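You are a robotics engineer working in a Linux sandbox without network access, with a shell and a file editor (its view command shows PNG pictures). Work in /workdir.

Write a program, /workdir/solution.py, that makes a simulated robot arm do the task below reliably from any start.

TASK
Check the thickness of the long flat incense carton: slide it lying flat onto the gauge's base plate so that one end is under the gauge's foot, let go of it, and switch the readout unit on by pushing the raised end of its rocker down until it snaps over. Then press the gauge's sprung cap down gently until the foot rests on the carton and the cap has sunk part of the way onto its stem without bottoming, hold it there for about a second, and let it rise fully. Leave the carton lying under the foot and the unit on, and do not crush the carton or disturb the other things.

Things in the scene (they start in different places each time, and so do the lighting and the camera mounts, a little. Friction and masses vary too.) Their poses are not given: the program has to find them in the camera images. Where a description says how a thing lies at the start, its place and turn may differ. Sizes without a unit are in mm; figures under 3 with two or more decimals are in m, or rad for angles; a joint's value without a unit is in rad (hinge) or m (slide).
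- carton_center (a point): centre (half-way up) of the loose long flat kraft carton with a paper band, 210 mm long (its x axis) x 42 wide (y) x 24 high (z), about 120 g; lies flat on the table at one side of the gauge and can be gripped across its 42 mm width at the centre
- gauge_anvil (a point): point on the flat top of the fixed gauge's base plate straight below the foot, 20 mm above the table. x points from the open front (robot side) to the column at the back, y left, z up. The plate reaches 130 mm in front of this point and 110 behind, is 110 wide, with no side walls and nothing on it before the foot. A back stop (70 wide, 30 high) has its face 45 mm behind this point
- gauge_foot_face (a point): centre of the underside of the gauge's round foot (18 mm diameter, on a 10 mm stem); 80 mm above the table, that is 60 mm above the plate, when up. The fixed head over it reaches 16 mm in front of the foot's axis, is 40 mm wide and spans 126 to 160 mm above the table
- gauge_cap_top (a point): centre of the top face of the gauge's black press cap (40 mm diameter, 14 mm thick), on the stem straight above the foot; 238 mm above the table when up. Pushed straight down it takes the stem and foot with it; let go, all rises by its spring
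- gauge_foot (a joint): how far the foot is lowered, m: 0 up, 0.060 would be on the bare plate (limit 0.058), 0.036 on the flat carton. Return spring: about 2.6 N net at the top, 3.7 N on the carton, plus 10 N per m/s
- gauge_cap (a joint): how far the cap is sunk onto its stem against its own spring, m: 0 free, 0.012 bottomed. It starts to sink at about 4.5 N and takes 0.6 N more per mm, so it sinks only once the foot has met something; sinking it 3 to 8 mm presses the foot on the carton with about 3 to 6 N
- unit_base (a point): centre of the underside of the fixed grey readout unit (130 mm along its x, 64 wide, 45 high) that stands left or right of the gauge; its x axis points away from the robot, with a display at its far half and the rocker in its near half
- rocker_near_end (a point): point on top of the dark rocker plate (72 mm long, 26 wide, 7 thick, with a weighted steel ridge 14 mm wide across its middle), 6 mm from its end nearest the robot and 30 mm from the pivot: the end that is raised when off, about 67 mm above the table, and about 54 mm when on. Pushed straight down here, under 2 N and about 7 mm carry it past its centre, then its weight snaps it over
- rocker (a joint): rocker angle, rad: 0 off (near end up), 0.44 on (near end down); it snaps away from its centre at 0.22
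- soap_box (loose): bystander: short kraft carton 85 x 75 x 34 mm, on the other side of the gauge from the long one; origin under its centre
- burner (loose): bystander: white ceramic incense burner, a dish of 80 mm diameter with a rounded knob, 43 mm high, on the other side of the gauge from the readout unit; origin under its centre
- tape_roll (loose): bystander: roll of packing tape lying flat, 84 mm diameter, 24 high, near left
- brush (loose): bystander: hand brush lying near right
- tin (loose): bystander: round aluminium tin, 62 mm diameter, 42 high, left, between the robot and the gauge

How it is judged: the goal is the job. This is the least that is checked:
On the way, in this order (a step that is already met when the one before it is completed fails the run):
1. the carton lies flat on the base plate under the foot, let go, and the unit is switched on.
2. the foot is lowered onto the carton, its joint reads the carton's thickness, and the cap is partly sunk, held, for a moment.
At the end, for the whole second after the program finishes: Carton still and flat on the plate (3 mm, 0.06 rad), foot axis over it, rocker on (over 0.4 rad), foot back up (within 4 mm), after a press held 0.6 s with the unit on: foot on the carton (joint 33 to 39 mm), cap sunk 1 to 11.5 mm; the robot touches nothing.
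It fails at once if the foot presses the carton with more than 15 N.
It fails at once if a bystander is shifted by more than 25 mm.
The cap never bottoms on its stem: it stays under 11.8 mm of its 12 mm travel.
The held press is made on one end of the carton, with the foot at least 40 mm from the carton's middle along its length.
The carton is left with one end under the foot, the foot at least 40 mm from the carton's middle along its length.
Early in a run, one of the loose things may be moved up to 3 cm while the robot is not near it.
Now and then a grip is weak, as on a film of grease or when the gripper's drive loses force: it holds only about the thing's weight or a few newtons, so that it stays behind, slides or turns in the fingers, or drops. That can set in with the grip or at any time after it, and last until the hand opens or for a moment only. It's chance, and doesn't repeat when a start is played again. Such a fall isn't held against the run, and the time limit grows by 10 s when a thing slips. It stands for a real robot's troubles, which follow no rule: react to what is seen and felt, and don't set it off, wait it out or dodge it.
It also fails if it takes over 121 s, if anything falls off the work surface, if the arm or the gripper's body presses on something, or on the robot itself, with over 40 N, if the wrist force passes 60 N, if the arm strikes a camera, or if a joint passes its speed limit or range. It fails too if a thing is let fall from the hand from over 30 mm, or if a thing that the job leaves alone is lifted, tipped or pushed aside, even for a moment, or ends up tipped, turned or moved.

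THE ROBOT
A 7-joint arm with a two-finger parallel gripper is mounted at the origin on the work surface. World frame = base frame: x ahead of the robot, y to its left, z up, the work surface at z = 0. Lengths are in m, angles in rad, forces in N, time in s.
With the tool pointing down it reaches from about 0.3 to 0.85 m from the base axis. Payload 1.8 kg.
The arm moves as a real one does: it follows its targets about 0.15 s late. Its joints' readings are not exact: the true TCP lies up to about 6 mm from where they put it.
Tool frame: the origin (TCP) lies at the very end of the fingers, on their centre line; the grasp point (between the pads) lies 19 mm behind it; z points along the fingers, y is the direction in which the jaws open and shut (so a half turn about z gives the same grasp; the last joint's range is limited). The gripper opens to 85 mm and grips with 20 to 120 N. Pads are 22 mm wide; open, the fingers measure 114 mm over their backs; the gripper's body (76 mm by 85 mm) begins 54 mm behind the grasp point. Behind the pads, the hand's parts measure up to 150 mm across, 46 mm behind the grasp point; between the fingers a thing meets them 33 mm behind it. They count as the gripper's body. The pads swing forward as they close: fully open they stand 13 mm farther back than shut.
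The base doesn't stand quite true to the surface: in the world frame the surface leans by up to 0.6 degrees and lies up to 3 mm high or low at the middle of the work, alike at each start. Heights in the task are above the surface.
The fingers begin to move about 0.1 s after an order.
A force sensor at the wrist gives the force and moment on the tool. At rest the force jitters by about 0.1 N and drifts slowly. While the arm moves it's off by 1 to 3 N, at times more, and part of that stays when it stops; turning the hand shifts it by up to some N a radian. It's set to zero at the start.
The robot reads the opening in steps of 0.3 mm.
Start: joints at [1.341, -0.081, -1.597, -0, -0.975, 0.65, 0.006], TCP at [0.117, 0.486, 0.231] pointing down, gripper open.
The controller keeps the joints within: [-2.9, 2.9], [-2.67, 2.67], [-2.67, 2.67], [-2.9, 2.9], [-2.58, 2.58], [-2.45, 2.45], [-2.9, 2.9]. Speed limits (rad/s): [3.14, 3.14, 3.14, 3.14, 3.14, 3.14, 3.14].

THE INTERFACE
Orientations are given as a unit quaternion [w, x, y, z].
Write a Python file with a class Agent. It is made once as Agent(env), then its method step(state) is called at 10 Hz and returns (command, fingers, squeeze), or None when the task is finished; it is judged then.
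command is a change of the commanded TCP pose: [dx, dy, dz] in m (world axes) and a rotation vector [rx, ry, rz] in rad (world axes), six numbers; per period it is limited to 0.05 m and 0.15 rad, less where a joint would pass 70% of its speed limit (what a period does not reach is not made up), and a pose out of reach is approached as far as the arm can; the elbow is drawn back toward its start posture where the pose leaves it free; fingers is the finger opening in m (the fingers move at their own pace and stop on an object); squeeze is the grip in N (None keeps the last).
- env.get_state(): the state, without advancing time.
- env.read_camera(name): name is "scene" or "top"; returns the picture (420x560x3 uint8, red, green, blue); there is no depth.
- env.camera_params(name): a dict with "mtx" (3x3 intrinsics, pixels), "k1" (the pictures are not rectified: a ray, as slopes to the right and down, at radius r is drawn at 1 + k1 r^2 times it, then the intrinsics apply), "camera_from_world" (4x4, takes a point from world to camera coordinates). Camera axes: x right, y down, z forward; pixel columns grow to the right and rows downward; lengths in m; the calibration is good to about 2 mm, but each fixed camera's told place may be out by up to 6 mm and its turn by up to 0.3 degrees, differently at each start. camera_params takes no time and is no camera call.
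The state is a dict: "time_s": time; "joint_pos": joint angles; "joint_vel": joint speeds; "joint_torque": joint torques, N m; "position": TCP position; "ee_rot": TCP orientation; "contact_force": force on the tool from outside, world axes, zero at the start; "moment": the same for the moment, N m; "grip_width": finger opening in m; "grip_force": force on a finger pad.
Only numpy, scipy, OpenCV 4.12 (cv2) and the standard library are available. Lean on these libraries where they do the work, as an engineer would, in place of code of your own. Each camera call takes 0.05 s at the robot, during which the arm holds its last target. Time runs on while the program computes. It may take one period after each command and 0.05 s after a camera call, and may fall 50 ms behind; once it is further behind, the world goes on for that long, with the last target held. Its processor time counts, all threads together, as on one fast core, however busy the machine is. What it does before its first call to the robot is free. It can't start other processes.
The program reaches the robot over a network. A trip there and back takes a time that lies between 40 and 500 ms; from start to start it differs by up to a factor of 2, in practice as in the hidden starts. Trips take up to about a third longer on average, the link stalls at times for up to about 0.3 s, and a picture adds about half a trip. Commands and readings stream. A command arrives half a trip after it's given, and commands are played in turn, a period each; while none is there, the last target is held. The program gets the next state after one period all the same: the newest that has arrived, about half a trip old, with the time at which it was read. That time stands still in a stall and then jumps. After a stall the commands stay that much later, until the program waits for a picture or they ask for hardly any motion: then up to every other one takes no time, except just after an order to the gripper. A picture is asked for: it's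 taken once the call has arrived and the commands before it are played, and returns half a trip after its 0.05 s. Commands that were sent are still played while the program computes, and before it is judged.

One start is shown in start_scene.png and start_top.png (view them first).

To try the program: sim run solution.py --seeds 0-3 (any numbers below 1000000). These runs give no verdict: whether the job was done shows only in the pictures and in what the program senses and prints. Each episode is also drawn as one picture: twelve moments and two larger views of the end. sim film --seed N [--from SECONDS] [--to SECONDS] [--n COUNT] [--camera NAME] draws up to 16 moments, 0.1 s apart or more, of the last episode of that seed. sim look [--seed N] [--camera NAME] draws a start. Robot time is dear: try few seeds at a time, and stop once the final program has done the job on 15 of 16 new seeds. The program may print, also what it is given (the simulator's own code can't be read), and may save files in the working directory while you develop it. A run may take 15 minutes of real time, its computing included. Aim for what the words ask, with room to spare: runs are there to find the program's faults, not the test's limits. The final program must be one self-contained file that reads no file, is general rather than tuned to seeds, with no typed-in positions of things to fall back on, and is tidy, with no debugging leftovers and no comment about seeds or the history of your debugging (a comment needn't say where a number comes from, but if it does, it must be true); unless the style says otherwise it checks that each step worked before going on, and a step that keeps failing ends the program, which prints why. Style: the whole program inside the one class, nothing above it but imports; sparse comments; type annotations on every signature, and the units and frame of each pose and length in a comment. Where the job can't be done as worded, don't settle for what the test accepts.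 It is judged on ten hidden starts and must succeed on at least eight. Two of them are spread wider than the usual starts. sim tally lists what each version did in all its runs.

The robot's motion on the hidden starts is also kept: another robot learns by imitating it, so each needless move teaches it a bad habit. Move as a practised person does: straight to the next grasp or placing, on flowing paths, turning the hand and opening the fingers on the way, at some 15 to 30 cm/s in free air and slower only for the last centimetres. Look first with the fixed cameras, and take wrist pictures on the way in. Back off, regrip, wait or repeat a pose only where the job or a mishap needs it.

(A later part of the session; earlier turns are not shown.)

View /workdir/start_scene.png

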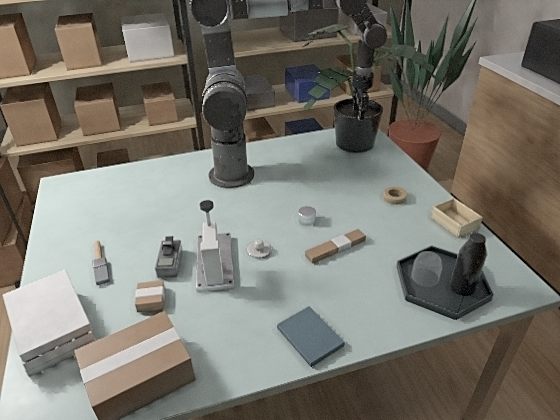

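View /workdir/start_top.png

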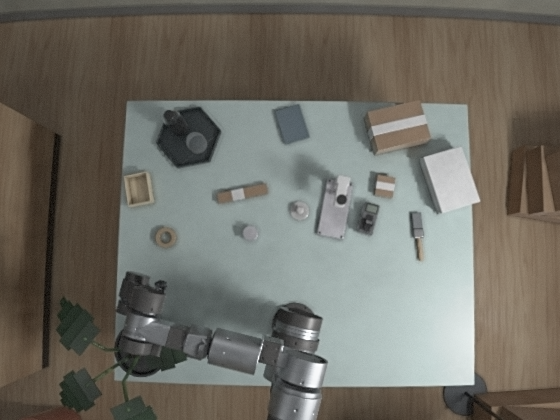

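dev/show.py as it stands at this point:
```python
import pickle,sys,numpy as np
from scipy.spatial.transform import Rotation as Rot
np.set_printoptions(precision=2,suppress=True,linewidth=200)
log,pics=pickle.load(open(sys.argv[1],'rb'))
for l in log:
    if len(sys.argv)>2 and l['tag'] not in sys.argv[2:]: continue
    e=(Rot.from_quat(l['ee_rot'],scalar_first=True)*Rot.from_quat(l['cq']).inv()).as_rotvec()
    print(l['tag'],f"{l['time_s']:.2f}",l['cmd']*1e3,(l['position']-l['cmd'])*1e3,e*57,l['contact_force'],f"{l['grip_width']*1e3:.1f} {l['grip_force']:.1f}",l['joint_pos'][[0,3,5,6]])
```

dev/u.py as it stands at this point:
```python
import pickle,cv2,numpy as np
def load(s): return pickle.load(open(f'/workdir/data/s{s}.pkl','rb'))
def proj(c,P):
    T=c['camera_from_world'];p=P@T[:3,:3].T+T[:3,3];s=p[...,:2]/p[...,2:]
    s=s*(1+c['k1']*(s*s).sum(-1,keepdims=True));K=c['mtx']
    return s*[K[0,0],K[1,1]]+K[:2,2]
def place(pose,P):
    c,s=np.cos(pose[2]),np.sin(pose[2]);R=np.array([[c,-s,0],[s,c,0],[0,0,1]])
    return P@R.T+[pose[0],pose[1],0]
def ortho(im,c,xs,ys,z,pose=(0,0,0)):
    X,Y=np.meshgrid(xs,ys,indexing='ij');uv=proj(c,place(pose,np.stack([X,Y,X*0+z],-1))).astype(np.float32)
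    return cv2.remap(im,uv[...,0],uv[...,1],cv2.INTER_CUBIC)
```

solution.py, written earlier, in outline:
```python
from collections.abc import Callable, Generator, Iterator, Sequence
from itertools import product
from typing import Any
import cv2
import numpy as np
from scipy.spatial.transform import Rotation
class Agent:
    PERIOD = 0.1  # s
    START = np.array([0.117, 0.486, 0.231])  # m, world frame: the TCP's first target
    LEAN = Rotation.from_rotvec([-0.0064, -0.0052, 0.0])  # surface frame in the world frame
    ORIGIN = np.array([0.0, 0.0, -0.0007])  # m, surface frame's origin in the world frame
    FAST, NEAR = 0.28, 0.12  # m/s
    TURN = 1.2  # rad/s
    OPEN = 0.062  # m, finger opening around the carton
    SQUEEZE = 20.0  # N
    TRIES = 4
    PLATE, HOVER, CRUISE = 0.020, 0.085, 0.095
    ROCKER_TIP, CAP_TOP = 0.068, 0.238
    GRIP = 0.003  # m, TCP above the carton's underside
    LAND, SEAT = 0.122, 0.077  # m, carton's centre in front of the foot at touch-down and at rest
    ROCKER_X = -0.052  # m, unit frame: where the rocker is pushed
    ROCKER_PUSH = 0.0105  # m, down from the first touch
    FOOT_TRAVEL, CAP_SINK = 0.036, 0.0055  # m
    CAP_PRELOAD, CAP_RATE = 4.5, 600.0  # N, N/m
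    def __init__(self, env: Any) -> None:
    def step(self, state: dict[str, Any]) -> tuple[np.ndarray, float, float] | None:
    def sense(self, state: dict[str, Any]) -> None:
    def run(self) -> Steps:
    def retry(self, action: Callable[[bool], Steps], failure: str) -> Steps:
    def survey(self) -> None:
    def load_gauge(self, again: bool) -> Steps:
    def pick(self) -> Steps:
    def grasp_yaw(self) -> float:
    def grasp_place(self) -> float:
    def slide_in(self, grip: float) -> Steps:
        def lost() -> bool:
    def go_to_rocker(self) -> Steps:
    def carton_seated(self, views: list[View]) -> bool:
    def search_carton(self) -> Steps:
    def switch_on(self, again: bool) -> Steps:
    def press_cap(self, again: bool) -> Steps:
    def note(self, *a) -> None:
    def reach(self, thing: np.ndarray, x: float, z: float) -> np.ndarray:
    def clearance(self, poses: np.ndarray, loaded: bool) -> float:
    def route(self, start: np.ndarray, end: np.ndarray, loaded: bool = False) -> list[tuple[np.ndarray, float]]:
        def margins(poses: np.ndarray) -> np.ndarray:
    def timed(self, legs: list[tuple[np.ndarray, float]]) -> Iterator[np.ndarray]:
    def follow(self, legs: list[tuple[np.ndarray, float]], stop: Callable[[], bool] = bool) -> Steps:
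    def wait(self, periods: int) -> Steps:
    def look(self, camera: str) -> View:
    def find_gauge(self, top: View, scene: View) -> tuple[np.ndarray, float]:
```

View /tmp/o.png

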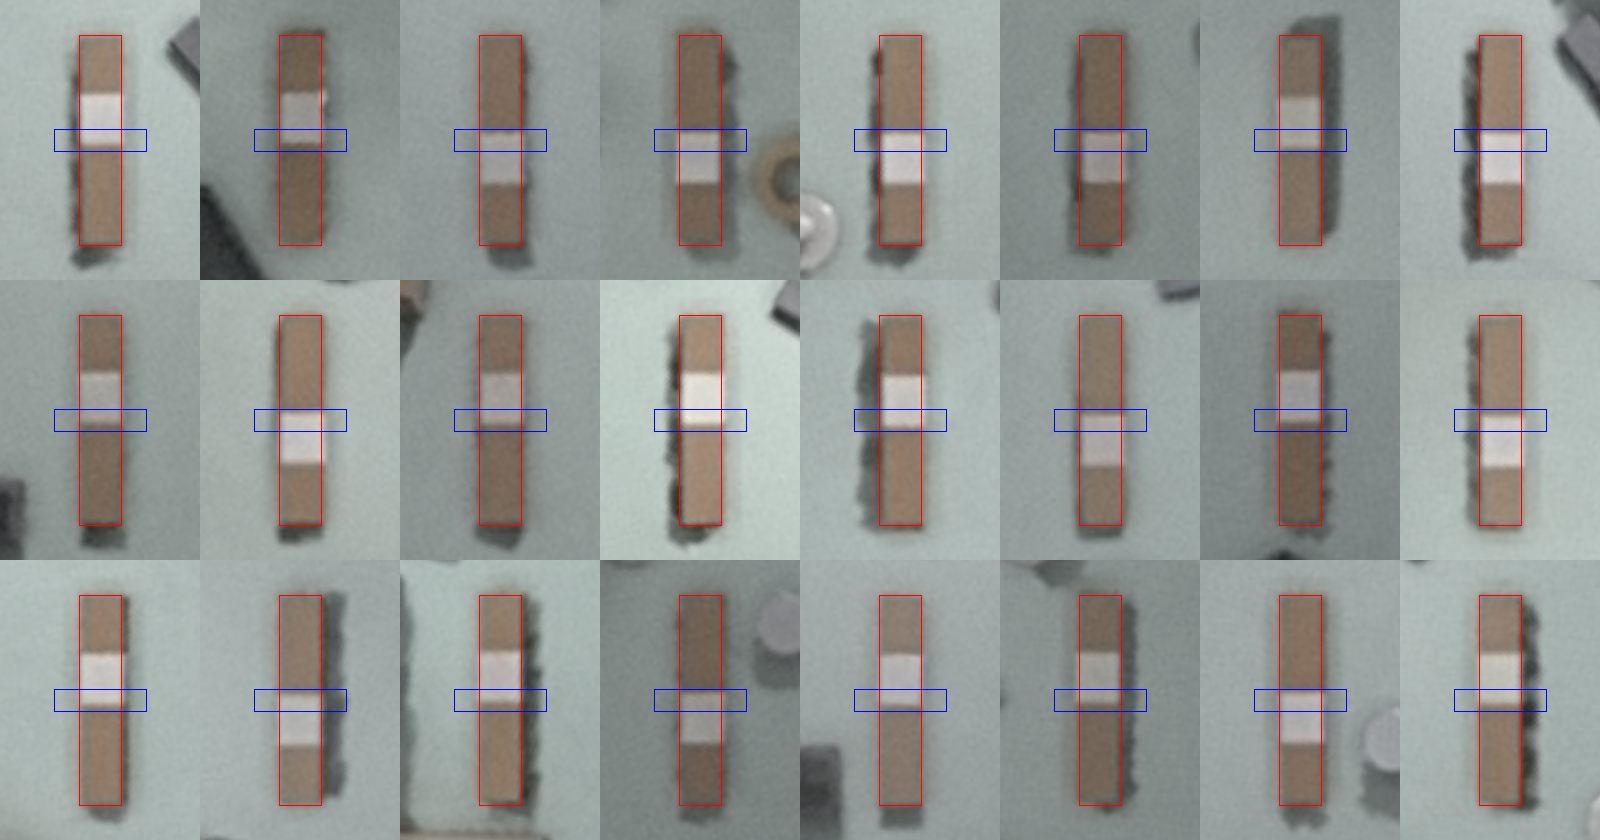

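```bash
cd /workdir; cat > dev/wrap.txt <<'E'

import pickle, time
Base = Agent
class Agent(Base):
    def __init__(self, env):
        super().__init__(env); self.log=[]; self.pics=[]
        np.set_printoptions(precision=4,suppress=True,legacy='1.25',linewidth=200)
    def note(self,*a): print(f"{self.state['time_s']:.1f}",*[round(x,4) if isinstance(x,float) else x for x in a])
    def look(self,camera):
        env=self.env; me=self
        class Tap:
            def read_camera(s,n): s.im=env.read_camera(n); return s.im
            def __getattr__(s,k): return getattr(env,k)
        self.env=t=Tap(); v=super().look(camera); self.env=env
        self.pics.append((camera,t.im,env.camera_params(camera),self.state,dict(gauge=self.gauge,unit=self.unit,carton=self.carton.copy(),hand_shift=self.hand_shift,scene_shift=self.scene_shift)))
        return v
    def fit(self,views,parts,pose,span,merged=False,rounds=4):
        r=super().fit(views,parts,pose,span,merged,rounds)
        if rounds>1 and len(self.log)>0: self.note('fit','hand' if merged else parts[0][1],len(views),'from',pose,'by',r[0]-pose,r[1])
        return r
    def step(self,s):
        t=time.process_time(); r=super().step(s); t=time.process_time()-t
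        g=self.job; names=[]
        while g is not None and g.gi_frame is not None: names.append(g.gi_code.co_name); g=g.gi_yieldfrom
        tag=[n for n in names if n not in('run','retry','follow','wait')]
        self.log.append(dict(s,target=self.target.copy(),tcp=self.tcp.copy(),w=self.fingers,tag=tag[-1] if tag else '',cpu=t))
        if r is None:
            self.note('end; min grip force', min([l['grip_force'] for l in self.log if l['tag']=='slide_in'][6:-3] or [0]))
            pickle.dump((self.log,self.pics),open('/workdir/data/run.pkl','wb'))
        return r
E
cat > dev/go.sh <<'E'
#!/bin/bash
cd /workdir; cat solution.py dev/wrap.txt $EXTRA > logged.py
for s in "$@"; do sim run logged.py --seeds $s | grep -v '^1 run'; cp data/run.pkl data/run$s.pkl; done
E
chmod +x dev/go.sh
cat > dev/show.py <<'E'
import pickle,sys,numpy as np
np.set_printoptions(precision=1,suppress=True,linewidth=200)
log,pics=pickle.load(open(f'/workdir/data/run{sys.argv[1]}.pkl','rb'))
for l in log:
    if len(sys.argv)>2 and l['tag'] not in sys.argv[2:]: continue
    print(l['tag'][:6],f"{l['time_s']:.2f}",l['target']*[1e3,1e3,1e3,57.3],l['tcp']*[1e3,1e3,1e3,57.3],l['contact_force'],f"{l['w']*1e3:.0f} {l['grip_width']*1e3:.1f} {l['grip_force']:.1f}",f"cpu{l['cpu']:.2f}" if l['cpu']>.03 else '')
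E
dev/go.sh 0; python dev/show.py 0
```

```text
seed 0: ran (23.7 s, 0.07 s of it while the program computed)
  peaks (forces smoothed over 0.04 s; joint_speed as a share of its limit): {'wrist_N': 29.81, 'joint_speed': 0.28}
  printed:
    0.7 survey [ 0.5131  0.0581  0.     -0.295 ] 0.5736 [ 0.5207  0.2066  0.     -0.23  ] 0.3832 [ 0.4126 -0.3089  0.      2.3612] 0.3571
    0.7 scene [-0.0165  0.0023  0.    ] 0.6402
    4.9 fit hand 1 from [0. 0. 0. 0.] by [-0.0037  0.0038  0.      0.    ] 0.8351
    4.9 hand [-0.0037  0.0038  0.      0.    ] 0.8351 [-0.0011  0.0011  0.0008  0.0012]
    4.9 fit kraft 1 from [ 0.4126 -0.3089  0.     -0.7804] by [ 0.0038 -0.0225  0.      0.02  ] 0.2654
    4.9 carton [ 0.4164 -0.3314  0.     -0.7604] 0.2654
    12.7 fit hand 1 from [-0.0037  0.0038  0.      0.    ] by [ 0.0023 -0.0023  0.      0.    ] 0.8204
    12.7 hand [-0.0015  0.0015  0.      0.    ] 0.8204 [-0.0007 -0.0007  0.0007 -0.0008]
    13.1 fit kraft 2 from [ 0.4203  0.0863  0.02   -0.295 ] by [ 0.0135 -0.0053  0.     -0.035 ] 0.1349
    13.1 seated 0.0825 0.004 -0.035 0.1349
    Done: carton under the foot, unit on, thickness checked.
    22.3 end; min grip force 21.4248
seed 0 drawn, picture: /workdir/pics/film_31_0.png
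pick 0.00 [119.8 481.9 233.7  76.1] [116.  478.7 225.3  76.5] [0. 0. 0.] 62 85.4 0.0 cpu0.51
pick 0.86 [124.4 473.9 232.3  74.8] [116.  478.6 225.2  76.5] [-0.1 -0.4 -0.2] 62 85.4 0.0 
pick 0.95 [133.7 457.9 229.6  72.2] [116.  478.7 225.3  76.5] [-0.2 -0.3 -0. ] 62 85.4 0.0 
pick 1.05 [146.  436.6 225.9  68.7] [116.  478.6 225.2  76.5] [-0.2 -0.1 -0.2] 62 85.4 0.0 
pick 1.16 [159.6 412.5 221.7  64.8] [116.1 478.6 225.2  76.3] [-0.4 -0.  -0.3] 62 78.7 0.0 
pick 1.26 [172.8 388.2 217.5  60.8] [118.2 477.6 227.2  75.8] [-0.9  0.6 -0.7] 62 65.1 0.0 
pick 1.36 [185.8 363.7 213.3  56.9] [125.2 471.2 231.1  74.2] [-0.3  2.   0.2] 62 62.0 0.0 
pick 1.46 [198.5 339.1 209.1  53. ] [134.9 454.1 229.   71.5] [-0.   0.1 -0.6] 62 62.0 0.0 
pick 1.55 [210.9 314.4 204.9  49. ] [146.1 435.  226.1  68.4] [0.3 0.7 0.2] 62 62.0 0.0 
pick 1.67 [223.  289.5 200.7  45.1] [161.7 407.8 221.9  64.1] [ 1.6 -0.8 -0. ] 62 62.0 0.0 
pick 1.76 [234.8 264.5 196.5  41.1] [173.1 387.1 218.6  60.7] [ 0.8  0.3 -0.5] 62 62.0 0.0 
pick 1.86 [246.3 239.3 192.3  37.2] [185.9 363.3 214.6  56.9] [ 1.8 -1.2 -0.3] 62 62.0 0.0 
pick 1.96 [257.5 214.  188.1  33.2] [198.5 338.9 210.6  52.9] [ 2.3 -1.3 -0.2] 62 62.0 0.0 
pick 2.06 [268.3 188.5 183.9  29.3] [211.  314.4 206.5  49. ] [ 2.  -0.6  0.1] 62 62.0 0.0 
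pick 2.16 [278.9 162.9 179.6  25.3] [223.3 289.5 202.4  45.1] [ 1.5 -0.7 -0.3] 62 62.0 0.0 
pick 2.25 [289.1 137.2 175.4  21.3] [234.2 266.7 198.6  41.4] [ 2.6 -1.1  0.6] 62 62.0 0.0 
pick 2.36 [299.  111.4 171.2  17.4] [246.8 239.5 194.1  37.1] [ 2.2 -1.  -0.3] 62 62.0 0.0 
pick 2.46 [308.6  85.4 167.   13.4] [258.1 214.3 189.9  33.1] [ 2.7 -1.5 -0.4] 62 62.0 0.0 
pick 2.56 [317.9  59.3 162.7   9.5] [269.1 188.9 185.7  29.1] [ 2.9 -1.9  0.5] 62 62.0 0.0 
pick 2.66 [326.8  33.1 158.5   5.5] [279.7 163.4 181.4  25.2] [ 3.3 -2.1  0. ] 62 62.0 0.0 
pick 2.76 [335.4   6.8 154.3   1.5] [290.1 137.7 177.2  21.2] [ 4.  -1.4 -0.7] 62 62.0 0.0 
pick 2.87 [343.7 -19.6 150.1  -2.4] [300.5 109.5 172.6  16.9] [ 3.5 -3.2  0.3] 62 62.0 0.0 
pick 2.96 [351.7 -46.1 145.8  -6.4] [307.6  85.1 169.4  13.3] [ 2.8 -3.   0.3] 62 62.0 0.0 
pick 3.06 [359.3 -72.7 141.6 -10.3] [317.4  59.2 166.1   9.3] [ 3.8 -3.3  0.9] 62 62.0 0.0 
pick 3.16 [366.7 -99.4 137.4 -14.3] [325.6  32.9 160.9   5.3] [ 3.5 -3.6 -0.3] 62 62.0 0.0 
pick 3.26 [ 373.7 -126.2  133.2  -18.2] [331.3   6.6 153.8   1.4] [ 3.8 -3.7 -0.3] 62 62.0 0.0 
pick 3.36 [ 380.3 -153.   129.   -22.2] [339.3 -19.6 149.2  -2.6] [ 3.6 -4.9 -0.4] 62 62.0 0.0 
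pick 3.46 [ 386.7 -180.   124.8  -26.1] [347.3 -45.9 145.2  -6.6] [ 3.7 -4.3  0.2] 62 62.0 0.0 
pick 3.56 [ 392.7 -207.   120.6  -30. ] [355.1 -72.4 141.  -10.5] [ 4.1 -5.8 -0.3] 62 62.0 0.0 
pick 3.66 [ 398.4 -234.1  116.5  -34. ] [362.9 -99.1 136.8 -14.3] [ 3.1 -5.4 -0.6] 62 62.0 0.0 
pick 3.76 [ 403.6 -260.5  111.6  -37.8] [ 370.3 -125.9  132.6  -18.3] [ 3.9 -5.7  0.5] 62 62.0 0.0 
pick 3.86 [ 407.9 -283.1  105.2  -41. ] [ 376.6 -152.6  128.4  -22.2] [ 3.6 -5.7 -0.1] 62 62.0 0.0 
pick 3.95 [ 410.8 -299.    97.5  -43.3] [ 382.3 -177.2  124.5  -25.8] [ 3.3 -5.6 -0.4] 62 62.0 0.0 
pick 4.06 [ 412.2 -306.6   90.5  -44.4] [ 388.6 -206.3  119.9  -30.1] [ 3.3 -6.7  0.8] 62 62.0 0.0 
pick 4.15 [ 412.6 -308.9   86.4  -44.7] [ 393.7 -230.9  115.9  -33.6] [ 3.1 -7.3 -0.2] 62 62.0 0.0 
pick 4.26 [ 412.6 -308.9   85.   -44.7] [ 399.3 -258.8  110.3  -37.6] [ 3.2 -7.9  0.7] 62 62.0 0.0 
pick 4.37 [ 412.6 -308.9   85.   -44.7] [ 403.4 -282.   102.9  -40.9] [ 2.2 -7.4 -0.2] 62 62.0 0.0 
pick 4.46 [ 412.9 -309.9   84.2  -44.7] [ 411.5 -307.8   85.8  -44.6] [ 3.  -7.7 -0.4] 62 62.0 0.0 cpu0.10
pick 4.97 [ 413.8 -313.    81.8  -44.5] [ 412.  -308.2   85.8  -44.7] [ 2.5 -7.3  0.2] 62 62.0 0.0 
pick 5.07 [ 415.5 -319.    76.9  -44.3] [ 412.1 -308.4   85.5  -44.7] [ 2.3 -7.5 -0.1] 62 62.0 0.0 
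pick 5.17 [ 417.5 -325.9   69.3  -44. ] [ 412.2 -308.5   85.4  -44.7] [ 2.2 -7.7 -0.1] 62 62.0 0.0 
pick 5.27 [ 419.1 -331.5   58.7  -43.7] [ 412.5 -309.1   85.1  -44.7] [ 2.6 -7.6  0.1] 62 62.0 0.0 
pick 5.37 [ 419.9 -334.3   45.4  -43.6] [ 413.1 -310.7   84.1  -44.7] [ 2.6 -7.2  0.4] 62 62.0 0.0 
pick 5.46 [ 420.1 -335.1   31.4  -43.6] [ 414.1 -313.8   81.7  -44.5] [ 2.1 -7.3  0.5] 62 62.0 0.0 
pick 5.57 [ 420.1 -335.1   19.   -43.6] [ 416.  -320.1   76.3  -44.3] [ 2.2 -7.6  0.7] 62 62.0 0.0 
pick 5.67 [ 420.1 -335.1   10.5  -43.6] [ 417.6 -326.4   68.   -44. ] [ 3.  -7.4  1. ] 62 62.0 0.0 
pick 5.77 [ 420.1 -335.1    5.6  -43.6] [ 418.9 -331.4   57.   -43.8] [ 2.9 -7.9  0.4] 62 62.0 0.0 
pick 5.87 [ 420.1 -335.1    3.6  -43.6] [ 420.1 -334.4   44.8  -43.7] [ 2.2 -7.8 -0.1] 62 62.0 0.0 
pick 5.96 [ 420.1 -335.1    3.   -43.6] [ 423.4 -337.5   35.2  -43.6] [ 3.4 -7.7  0.8] 62 62.0 0.0 
pick 6.07 [ 420.1 -335.1    3.   -43.6] [ 421.5 -336.1   21.2  -43.6] [ 2.3 -6.8  0. ] 0 62.0 0.0 
pick 6.17 [ 420.1 -335.1    3.   -43.6] [ 420.1 -335.    11.7  -43.6] [ 2.  -7.3 -0.1] 0 62.0 0.0 
pick 6.27 [ 420.1 -335.1    3.   -43.6] [ 420.4 -335.1    7.   -43.6] [ 2.3 -7.7 -0.2] 0 62.0 0.0 
pick 6.35 [ 420.1 -335.1    3.   -43.6] [ 420.5 -335.2    5.2  -43.6] [ 2.5 -7.3  0.2] 0 62.0 0.0 
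slide_ 6.47 [ 420.1 -335.1    6.1  -43.6] [ 420.6 -335.3    4.3  -43.6] [ 2.4 -7.3  0.1] 0 56.2 0.0 cpu0.03
slide_ 6.57 [ 420.1 -335.1   15.4  -43.6] [ 420.5 -335.3    4.1  -43.6] [ 2.1 -7.3 23. ] 0 41.6 17.5 
slide_ 6.67 [ 420.1 -335.1   34.1  -43.6] [ 421.  -335.6    4.2  -43.6] [ 3.  -7.4  0.6] 0 41.3 21.6 
slide_ 6.78 [ 419.7 -332.9   56.8  -43.4] [ 421.  -335.6    4.2  -43.6] [ 2.6 -7.2  3.6] 0 41.3 21.9 
slide_ 6.87 [ 418.4 -325.5   77.2  -43. ] [ 421.  -335.6    4.2  -43.6] [ 2.5 -7.   3.5] 0 41.3 21.9 
slide_ 6.96 [ 415.6 -309.7   89.2  -42. ] [ 420.6 -335.3    4.3  -43.6] [ 3.8 -8.5 -1.9] 0 41.3 21.4 
slide_ 7.07 [ 411.8 -287.    94.1  -40.6] [ 414.5 -330.8   11.8  -43.6] [ 1.4 -6.9 -2.7] 0 41.3 21.4 
slide_ 7.17 [ 407.4 -260.2   95.   -38.9] [ 415.9 -331.9   31.8  -43.6] [ 2.5 -6.4 -1. ] 0 41.3 21.4 
slide_ 7.27 [ 403.3 -232.5   95.   -37.2] [ 418.5 -333.7   57.   -43.5] [ 2.4 -8.2 -0.7] 0 41.3 21.4 
slide_ 7.37 [ 399.5 -204.8   95.   -35.5] [ 417.6 -326.    76.8  -43. ] [ 2.  -7.  -1.3] 0 41.3 21.4 
slide_ 7.46 [ 396.  -177.    95.   -33.7] [ 418.9 -314.8   91.8  -42.2] [ 3.4 -8.4  0.7] 0 41.3 21.5 
slide_ 7.57 [ 392.8 -149.2   95.   -32. ] [ 413.3 -289.    97.9  -40.7] [ 2.6 -7.3 -1.4] 0 41.3 21.5 
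slide_ 7.65 [ 390.  -121.3   95.   -30.3] [ 409.8 -266.9   99.2  -39.4] [ 2.1 -7.7 -1.2] 0 41.3 21.5 
slide_ 7.77 [387.5 -93.4  95.  -28.6] [ 405.4 -234.7   99.9  -37.4] [ 2.5 -6.8 -1.1] 0 41.3 21.4 
slide_ 7.88 [385.3 -65.5  95.  -26.9] [ 401.7 -204.3  100.1  -35.6] [ 3.1 -6.2 -0.8] 0 41.3 21.4 
slide_ 7.97 [383.5 -37.6  95.  -25.1] [ 398.8 -178.5  100.2  -34. ] [ 2.9 -6.7 -1.1] 0 41.3 21.4 
slide_ 8.07 [382.   -9.6  95.  -23.4] [ 396.  -150.4  100.2  -32.3] [ 2.6 -6.  -1.2] 0 41.3 21.4 
slide_ 8.17 [380.8  18.3  95.  -21.7] [ 393.5 -122.1  100.3  -30.6] [ 2.3 -6.6 -0.9] 0 41.3 21.4 
slide_ 8.27 [380.1  45.6  94.6 -20. ] [391.3 -93.9 100.3 -28.8] [ 3.5 -6.4 -1.4] 0 41.3 21.4 
slide_ 8.36 [380.4  68.9  92.2 -18.6] [389.5 -67.9 100.3 -27.3] [ 2.9 -7.7 -1.1] 0 41.3 21.4 
slide_ 8.47 [382.3  84.9  86.1 -17.5] [387.6 -37.2 100.3 -25.4] [ 2.6 -6.5 -1.2] 0 41.3 21.4 
slide_ 8.57 [385.9  91.7  75.4 -17.1] [386.2  -8.9 100.3 -23.7] [ 3.9 -6.4 -1.8] 0 41.3 21.4 
slide_ 8.67 [390.6  92.7  61.9 -16.9] [385.1  19.2 100.2 -22. ] [ 3.7 -6.6 -1.9] 0 41.3 21.4 
slide_ 8.76 [395.   91.4  48.6 -16.9] [383.   43.5 100.1 -20.4] [ 4.4 -4.9 -0.2] 0 41.3 21.4 
slide_ 8.86 [398.2  90.4  38.  -16.9] [379.6  65.4  95.2 -19. ] [ 2.3 -5.1 -2.2] 0 41.3 21.4 
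slide_ 8.97 [399.7  90.   30.9 -16.9] [381.7  82.1  88.1 -17.9] [ 3.  -5.6  0. ] 0 41.3 21.4 
slide_ 9.06 [400.1  89.8  26.5 -16.9] [386.1  89.   78.3 -17.4] [ 3.1 -5.1 -0.4] 0 41.3 21.4 
slide_ 9.18 [400.1  89.8  24.1 -16.9] [391.   91.3  63.  -17.2] [ 3.  -5.7 -1.3] 0 41.3 21.4 
slide_ 9.27 [400.1  89.8  23.  -16.9] [396.4  92.6  52.7 -17. ] [ 4.  -5.2 -1.1] 0 41.3 21.4 
slide_ 9.36 [400.1  89.8  22.6 -16.9] [400.   92.3  43.1 -16.9] [ 4.1 -5.2 -1.3] 0 41.3 21.4 
slide_ 9.45 [400.8  89.7  22.5 -16.9] [400.   91.4  34.8 -16.9] [ 3.5 -5.6 -1.4] 0 41.3 21.4 
slide_ 9.57 [402.7  89.1  22.5 -16.9] [400.   90.7  28.3 -16.9] [ 3.6 -5.7 -1.3] 0 41.3 21.4 
slide_ 9.66 [406.5  87.9  22.4 -16.9] [400.3  90.5  25.8 -16.9] [ 3.6 -5.9 -1.2] 0 41.3 21.4 
slide_ 9.77 [411.6  86.4  22.4 -16.9] [400.3  90.3  24.2 -16.9] [ 3.2 -5.5 -1.1] 0 41.3 21.4 
slide_ 9.87 [417.4  84.6  22.4 -16.9] [400.5  90.3  24.  -16.9] [ 2.6 -5.5  2.9] 0 41.3 21.9 
slide_ 9.97 [423.1  82.9  22.7 -16.9] [400.5  90.2  24.  -16.9] [-0.2 -4.1 12.7] 0 41.3 22.9 
slide_ 10.06 [428.8  81.1  23.2 -16.9] [400.7  90.1  23.9 -16.8] [-3.4 -1.4 26.9] 0 41.3 24.4 
slide_ 10.16 [434.3  79.5  23.7 -16.9] [402.6  88.9  23.9 -16.8] [-5.1 -1.6 28.2] 0 41.3 24.6 
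slide_ 10.27 [438.7  78.1  24.2 -16.9] [406.8  87.1  23.7 -16.8] [-5.6 -2.3 28.1] 0 41.3 24.7 
slide_ 10.37 [441.6  77.2  24.7 -16.9] [412.2  85.4  23.7 -16.8] [-5.4 -3.  28.3] 0 41.3 24.7 
slide_ 10.47 [442.9  76.9  25.2 -16.9] [417.9  83.6  23.7 -16.8] [-4.4 -2.6 26.8] 0 41.3 24.6 
slide_ 10.56 [443.2  76.8  25.6 -16.9] [423.2  82.   23.7 -16.8] [-4.  -3.1 24.6] 0 41.3 24.3 
slide_ 10.66 [443.2  76.8  25.6 -16.9] [428.7  80.2  23.7 -16.9] [-2.6 -3.9 21.8] 62 41.3 24.0 
slide_ 10.77 [443.2  76.8  25.6 -16.9] [433.7  78.6  23.7 -16.9] [-2.5 -3.8 18.8] 62 41.3 23.7 
slide_ 10.86 [443.2  76.8  25.6 -16.9] [436.8  77.7  23.7 -16.9] [-1.5 -4.1 16. ] 62 41.3 23.4 
go_to_ 10.97 [443.2  76.8  28.7 -16.9] [438.7  77.   23.7 -16.9] [-0.5 -4.  12.7] 62 41.3 23.0 
go_to_ 11.07 [443.2  76.8  38.1 -16.9] [440.3  76.6  23.4 -16.9] [ 4.7 -6.2  0.1] 62 43.8 0.0 
go_to_ 11.17 [443.4  77.8  55.7 -16.9] [439.6  76.3  22.4 -16.9] [ 2.6 -5.5 -0.3] 62 58.4 0.0 
go_to_ 11.27 [444.6  82.9  75.3 -16.9] [441.4  76.6  23.7 -16.9] [ 3.3 -5.6  0.1] 0 62.0 0.0 
go_to_ 11.35 [447.3  95.2  90.8 -16.9] [442.1  76.7  24.6 -16.9] [ 3.1 -5.6  0. ] 0 62.0 0.0 
go_to_ 11.47 [451.8 115.5  98.  -16.9] [442.5  76.8  26.5 -16.9] [ 3.8 -5.5 -1.4] 0 62.0 0.0 
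go_to_ 11.57 [457.4 140.8 100.  -16.9] [441.3  76.5  35.1 -16.9] [ 3.  -5.3 -1.1] 0 62.0 0.0 
go_to_ 11.67 [463.3 167.3 100.  -16.9] [443.1  76.7  52.1 -17. ] [ 3.3 -6.7 -0.1] 0 59.6 0.0 
go_to_ 11.76 [468.3 189.8 100.  -16.9] [446.   81.   70.5 -17.2] [ 3.4 -6.7  0.7] 0 46.2 0.0 
go_to_ 11.87 [471.8 205.3 100.  -16.9] [449.7  93.5  88.3 -17.2] [ 2.5 -6.9  0.8] 0 30.1 0.0 
go_to_ 11.97 [473.4 212.6 100.  -16.9] [454.2 112.4  99.4 -17.1] [ 3.9 -6.2  0.7] 0 14.9 0.0 
go_to_ 12.07 [473.9 214.7 100.  -16.9] [456.8 135.3 103.  -17. ] [ 3.2 -6.1  0.1] 0 0.9 0.0 
go_to_ 12.17 [473.9 214.7 100.  -16.9] [461.9 160.4 103.3 -16.9] [ 3.5 -5.5 -0.6] 0 0.0 0.0 
switch 12.27 [473.8 214.8  99.1 -16.9] [473.6 214.6 100.3 -16.9] [ 3.4 -4.7 -0.1] 0 0.0 0.0 cpu0.18
switch 13.21 [473.5 215.1  96.5 -16.9] [473.6 214.7 100.3 -16.9] [ 3.6 -5.6  0.2] 0 0.0 0.0 
switch 13.31 [473.  215.6  91.2 -16.9] [473.6 214.7 100.3 -16.9] [ 3.6 -5.5  0.1] 0 0.0 0.0 
switch 13.41 [472.5 216.1  84.7 -16.9] [473.7 214.7 100.3 -16.9] [ 3.5 -5.8  0.1] 0 0.0 0.0 
switch 13.51 [472.  216.6  78.6 -16.9] [473.7 214.8 100.1 -16.9] [ 3.5 -5.5  0.2] 0 0.0 0.0 
switch 13.61 [471.7 216.9  74.2 -16.9] [473.8 215.1  99.5 -16.9] [ 3.6 -5.5  0.2] 0 0.0 0.0 
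switch 13.71 [471.6 217.   71.1 -16.9] [475.3 216.3  97.9 -16.9] [ 3.3 -5.6  0.4] 0 0.0 0.0 
switch 13.81 [471.6 217.   68.6 -16.9] [475.9 217.2  93.  -16.9] [ 3.4 -5.5  0.8] 0 0.0 0.0 
switch 13.90 [471.6 217.   66.1 -16.9] [473.1 216.7  85.4 -16.9] [ 2.9 -5.8  0.1] 0 0.0 0.0 
switch 14.00 [471.6 217.   63.6 -16.9] [471.8 216.7  79.  -16.9] [ 3.3 -5.3  0.3] 0 0.0 0.0 
switch 14.11 [471.6 217.   61.2 -16.9] [471.7 217.   74.5 -16.9] [ 3.5 -5.4  0.3] 0 0.0 0.0 
switch 14.20 [471.6 217.   59.3 -16.9] [471.6 217.1  71.6 -16.9] [ 3.6 -5.4  0.1] 0 0.0 0.0 
switch 14.31 [471.6 217.   58.1 -16.9] [471.7 217.2  68.8 -16.9] [ 3.5 -5.4  0.3] 0 0.0 0.0 
switch 14.41 [471.6 217.   57.6 -16.9] [471.5 217.2  66.3 -16.9] [ 3.3 -5.5  0.5] 0 0.0 0.1 
switch 14.51 [471.6 217.   57.5 -16.9] [471.5 217.2  63.7 -16.9] [ 3.5 -5.3  0.7] 0 0.0 0.1 
switch 14.60 [471.6 217.   57.5 -16.9] [471.5 217.2  61.5 -16.9] [ 3.5 -5.3  0.2] 0 0.0 0.0 
switch 14.71 [471.6 217.   57.5 -16.9] [471.4 217.1  59.5 -16.9] [ 3.6 -5.5  0. ] 0 0.0 0.0 
switch 14.80 [471.6 217.   57.5 -16.9] [471.4 217.1  58.6 -16.9] [ 3.4 -5.6  0. ] 0 0.0 0.0 
switch 14.91 [471.6 217.   57.5 -16.9] [471.4 217.2  58.1 -16.9] [ 3.4 -5.5  0. ] 0 0.0 0.0 
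switch 14.99 [471.6 217.   57.5 -16.9] [471.5 217.2  57.9 -16.9] [ 3.7 -5.4  0.2] 0 0.0 0.0 
switch 15.11 [471.6 217.   57.5 -16.9] [471.5 217.2  57.9 -16.9] [ 3.7 -5.4 -0. ] 0 0.0 0.0 
press_ 15.21 [471.6 217.   60.6 -16.9] [471.6 217.2  57.9 -16.9] [ 3.4 -5.6 -0. ] 0 0.0 0.0 
press_ 15.31 [471.8 216.2  69.7 -16.9] [471.6 217.3  57.8 -16.9] [ 3.4 -5.5  0.1] 0 0.0 0.0 
press_ 15.41 [472.7 213.1  87.4 -16.9] [471.6 217.3  57.8 -16.9] [ 3.6 -5.7  0.3] 0 0.0 0.0 
press_ 15.50 [474.6 205.9 110.2 -16.9] [471.6 217.3  57.8 -16.9] [ 3.6 -5.7  0. ] 0 0.0 0.0 
press_ 15.61 [477.6 194.8 134.8 -16.9] [471.6 217.3  57.8 -16.9] [ 3.3 -5.6  0.1] 0 0.0 0.0 
press_ 15.71 [481.2 181.2 158.8 -16.9] [470.8 216.9  58.2 -16.9] [ 4.9 -4.9 -0.2] 0 0.0 0.0 
press_ 15.81 [485.1 166.7 182.5 -16.9] [466.  214.5  66.2 -16.8] [ 2.4 -5.7 -1.5] 0 0.0 0.0 
press_ 15.90 [489.  152.3 206.1 -16.9] [469.9 213.1  85.2 -16.7] [ 4.  -4.9 -0.8] 0 0.0 0.0 
press_ 16.01 [492.9 137.7 228.8 -16.9] [474.8 205.9 112.3 -16.7] [ 3.1 -4.8  0.7] 0 0.0 0.0 
press_ 16.11 [496.9 122.7 247.7 -16.9] [478.6 194.4 137.3 -16.8] [ 3.6 -5.3  0.5] 0 0.0 0.0 
press_ 16.21 [501.1 106.9 260.1 -16.9] [482.3 180.5 161.2 -16.9] [ 3.7 -6.  -0.4] 0 0.0 0.0 
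press_ 16.31 [505.6  90.4 265.5 -16.9] [485.9 165.8 184.6 -16.9] [ 3.5 -6.2  0.1] 0 0.0 0.0 
press_ 16.40 [509.6  75.3 265.6 -16.9] [489.5 152.4 206.1 -17. ] [ 2.6 -6.1  0.4] 0 0.0 0.0 
press_ 16.51 [512.6  64.  262.4 -16.9] [494.  136.5 230.2 -17. ] [ 3.7 -4.9  0.7] 0 0.0 0.0 
press_ 16.61 [514.1  58.5 256.9 -16.9] [498.3 121.3 248.5 -17. ] [ 3.6 -5.5  0.5] 0 0.0 0.0 
press_ 16.71 [514.6  56.6 250.4 -16.9] [501.9 109.3 259.4 -17. ] [ 3.6 -4.7  1.1] 0 0.0 0.0 
press_ 16.81 [514.6  56.6 244.2 -16.9] [503.5  96.2 263.4 -16.9] [ 3.2 -5.4  0.1] 0 0.0 0.0 
press_ 16.91 [514.6  56.6 239.1 -16.9] [507.9  81.8 267.5 -16.9] [ 4.  -5.7  0.8] 0 0.0 0.0 
press_ 17.01 [514.6  56.6 234.8 -16.9] [509.9  68.9 265.3 -17. ] [ 3.8 -6.5  0.3] 0 0.0 0.0 
press_ 17.11 [514.6  56.6 230.8 -16.9] [511.5  60.8 262.  -17. ] [ 3.  -5.8  1.1] 0 0.0 0.0 
press_ 17.20 [514.6  56.6 226.8 -16.9] [515.   57.8 257.6 -17. ] [ 4.2 -6.   0.5] 0 0.0 0.0 
press_ 17.31 [514.6  56.6 222.8 -16.9] [514.   56.6 248.5 -16.9] [ 2.9 -5.6 -0.3] 0 0.0 0.0 
press_ 17.40 [514.6  56.6 218.8 -16.9] [513.9  56.5 242.6 -16.9] [ 3.1 -5.6  0. ] 0 0.0 0.0 
press_ 17.50 [514.6  56.6 214.8 -16.9] [514.2  56.9 237.8 -16.9] [ 3.3 -5.5  0.8] 0 0.0 0.5 
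press_ 17.61 [514.6  56.6 210.8 -16.9] [514.2  56.9 234.  -16.9] [ 2.3 -5.   3.4] 0 0.0 1.6 
press_ 17.70 [514.6  56.6 206.8 -16.9] [514.3  56.8 230.  -16.9] [ 2.1 -5.4  3.4] 0 0.0 1.7 
press_ 17.81 [514.6  56.6 203.  -16.9] [514.3  56.8 225.2 -16.9] [ 2.3 -5.2  3.5] 0 0.0 1.7 
press_ 17.91 [514.6  56.6 199.8 -16.9] [514.3  56.8 221.1 -16.9] [ 2.3 -4.9  3.4] 0 0.0 1.8 
press_ 18.01 [514.6  56.6 197.7 -16.9] [514.3  56.8 217.  -16.9] [ 2.  -5.   3.9] 0 0.0 1.8 
press_ 18.11 [514.6  56.6 196.8 -16.9] [514.3  56.8 212.9 -16.9] [ 2.  -4.9  3.9] 0 0.0 1.9 
press_ 18.21 [514.6  56.6 196.5 -16.9] [514.3  56.8 208.9 -16.9] [ 1.6 -5.1  3.7] 0 0.0 1.9 
press_ 18.31 [514.6  56.6 196.5 -16.9] [514.3  56.8 205.  -16.9] [ 2.1 -5.2  4.4] 0 0.0 2.0 
press_ 18.40 [514.6  56.6 196.5 -16.9] [514.3  56.8 201.8 -16.9] [ 2.2 -4.8  4.1] 0 0.0 2.0 
press_ 18.51 [514.6  56.6 196.5 -16.9] [514.3  56.8 199.4 -16.9] [ 1.6 -4.7  6.1] 0 0.0 2.9 
press_ 18.61 [514.6  56.6 196.5 -16.9] [514.3  56.8 198.1 -16.9] [ 1.3 -4.9  6.8] 0 0.0 3.3 
press_ 18.71 [514.6  56.6 196.5 -16.9] [514.4  56.8 197.6 -16.9] [ 1.4 -4.6  7.2] 0 0.0 3.4 
press_ 18.81 [514.6  56.6 196.5 -16.9] [514.4  56.8 197.5 -16.9] [ 1.3 -4.8  7.3] 0 0.0 3.5 
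press_ 18.92 [514.6  56.6 196.5 -16.9] [514.4  56.8 197.5 -16.9] [ 1.1 -4.7  7. ] 0 0.0 3.5 
press_ 19.00 [514.6  56.6 196.5 -16.9] [514.4  56.8 197.5 -16.9] [ 1.1 -5.   7.2] 0 0.0 3.5 
press_ 19.11 [514.6  56.6 196.5 -16.9] [514.4  56.8 197.5 -16.9] [ 1.2 -5.   7.3] 0 0.0 3.5 
press_ 19.21 [514.6  56.6 196.5 -16.9] [514.4  56.8 197.5 -16.9] [ 1.1 -4.9  7. ] 0 0.0 3.5 
press_ 19.30 [514.6  56.6 197.2 -16.9] [514.4  56.8 197.5 -16.9] [ 1.  -4.8  7.2] 0 0.0 3.5 
press_ 19.41 [514.6  56.6 199.2 -16.9] [514.4  56.8 197.4 -16.9] [ 1.1 -4.7  7.3] 0 0.0 3.5 
press_ 19.51 [514.6  56.6 203.2 -16.9] [514.4  56.8 197.4 -16.9] [ 1.2 -4.9  7.1] 0 0.0 3.5 
press_ 19.61 [514.6  56.6 208.5 -16.9] [514.4  56.8 197.4 -16.9] [ 1.2 -4.7  7. ] 0 0.0 3.5 
press_ 19.71 [514.6  56.6 214.5 -16.9] [514.4  56.8 197.4 -16.9] [ 1.  -4.7  7.3] 0 0.0 3.5 
press_ 19.81 [514.6  56.6 220.5 -16.9] [514.4  56.8 197.4 -16.9] [ 1.4 -4.7  7.1] 0 0.0 3.5 
press_ 19.90 [514.6  56.6 226.6 -16.9] [514.4  56.8 197.4 -16.9] [ 1.  -4.7  7.1] 0 0.0 3.5 
press_ 20.01 [514.6  56.6 233.3 -16.9] [514.3  56.8 197.7 -16.9] [ 2.  -4.7  6.3] 0 0.0 3.4 
press_ 20.10 [514.6  56.6 241.5 -16.9] [514.3  56.8 200.3 -16.9] [ 1.6 -5.1  5.1] 0 0.0 2.6 
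press_ 20.21 [514.6  56.6 251.6 -16.9] [514.3  56.8 204.9 -16.9] [ 3.  -4.5  2.2] 0 0.0 1.5 
press_ 20.31 [514.6  56.6 262.  -16.9] [514.3  56.8 213.3 -16.9] [ 2.7 -4.   2.3] 0 0.0 1.2 
press_ 20.41 [514.6  56.6 270.7 -16.9] [514.3  56.8 221.8 -16.9] [ 2.1 -3.9  2.5] 0 0.0 1.2 
press_ 20.50 [514.6  56.6 275.7 -16.9] [514.3  56.8 228.7 -16.9] [ 2.1 -4.3  1.9] 0 0.0 1.1 
press_ 20.61 [514.6  56.6 277.7 -16.9] [514.3  56.7 237.5 -16.9] [ 2.8 -4.1  1.4] 0 0.0 0.9 
press_ 20.71 [514.6  56.6 278.  -16.9] [515.   56.3 246.8 -17. ] [ 3.8 -5.5 -0.8] 0 0.0 0.0 
press_ 20.81 [514.6  56.6 278.  -16.9] [514.9  56.2 257.4 -17. ] [ 2.9 -5.8  0.1] 0 0.0 0.0 
press_ 20.90 [514.6  56.6 278.  -16.9] [515.2  56.4 266.4 -17. ] [ 3.5 -5.4 -0.1] 0 0.0 0.0 
press_ 21.01 [514.6  56.6 278.  -16.9] [515.2  56.2 273.6 -17. ] [ 3.2 -5.3  0.3] 0 0.0 0.0 
press_ 21.12 [514.6  56.6 278.  -16.9] [514.8  56.1 276.8 -17. ] [ 3.6 -5.3  0. ] 0 0.0 0.0 
press_ 21.21 [514.6  56.6 278.  -16.9] [514.5  56.2 277.6 -17. ] [ 3.4 -5.5  0.1] 0 0.0 0.0 
press_ 21.31 [514.6  56.6 278.  -16.9] [514.3  56.1 277.8 -17. ] [ 3.3 -5.5 -0.3] 0 0.0 0.0 
 21.40 [514.6  56.6 278.  -16.9] [514.5  56.8 278.5 -16.9] [ 3.6 -5.3  0.1] 0 0.0 0.0 cpu0.08
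```

View /workdir/pics/film_31_0.png

```bash
cd /workdir/dev; cat > pics.py <<'E'
import sys;sys.path.insert(0,'/workdir')
from u import *
from solution import Agent
log,pics=pickle.load(open(f'/workdir/data/run{sys.argv[1]}.pkl','rb'))
out=[]
for k,(n,im,c,s,k0) in enumerate(pics):
    if k<2: continue
    j=k+1
    while j<len(pics)-1 and abs(pics[j][3]['time_s']-s['time_s'])<.9: j+=1
    u,v=proj(c,np.r_[s['position'][:2],0.05]).astype(int)
    u=np.clip(u,70,490);v=np.clip(v,60,360)
    out.append(cv2.resize(im[v-60:v+50,u-70:u+70,::-1],None,fx=4,fy=4,interpolation=cv2.INTER_CUBIC))
while len(out)%3: out.append(out[0]*0)
cv2.imwrite('/tmp/o.png',np.vstack([np.hstack(out[i:i+3]) for i in range(0,len(out),3)]))
E
python pics.py 0
```

View /tmp/o.png

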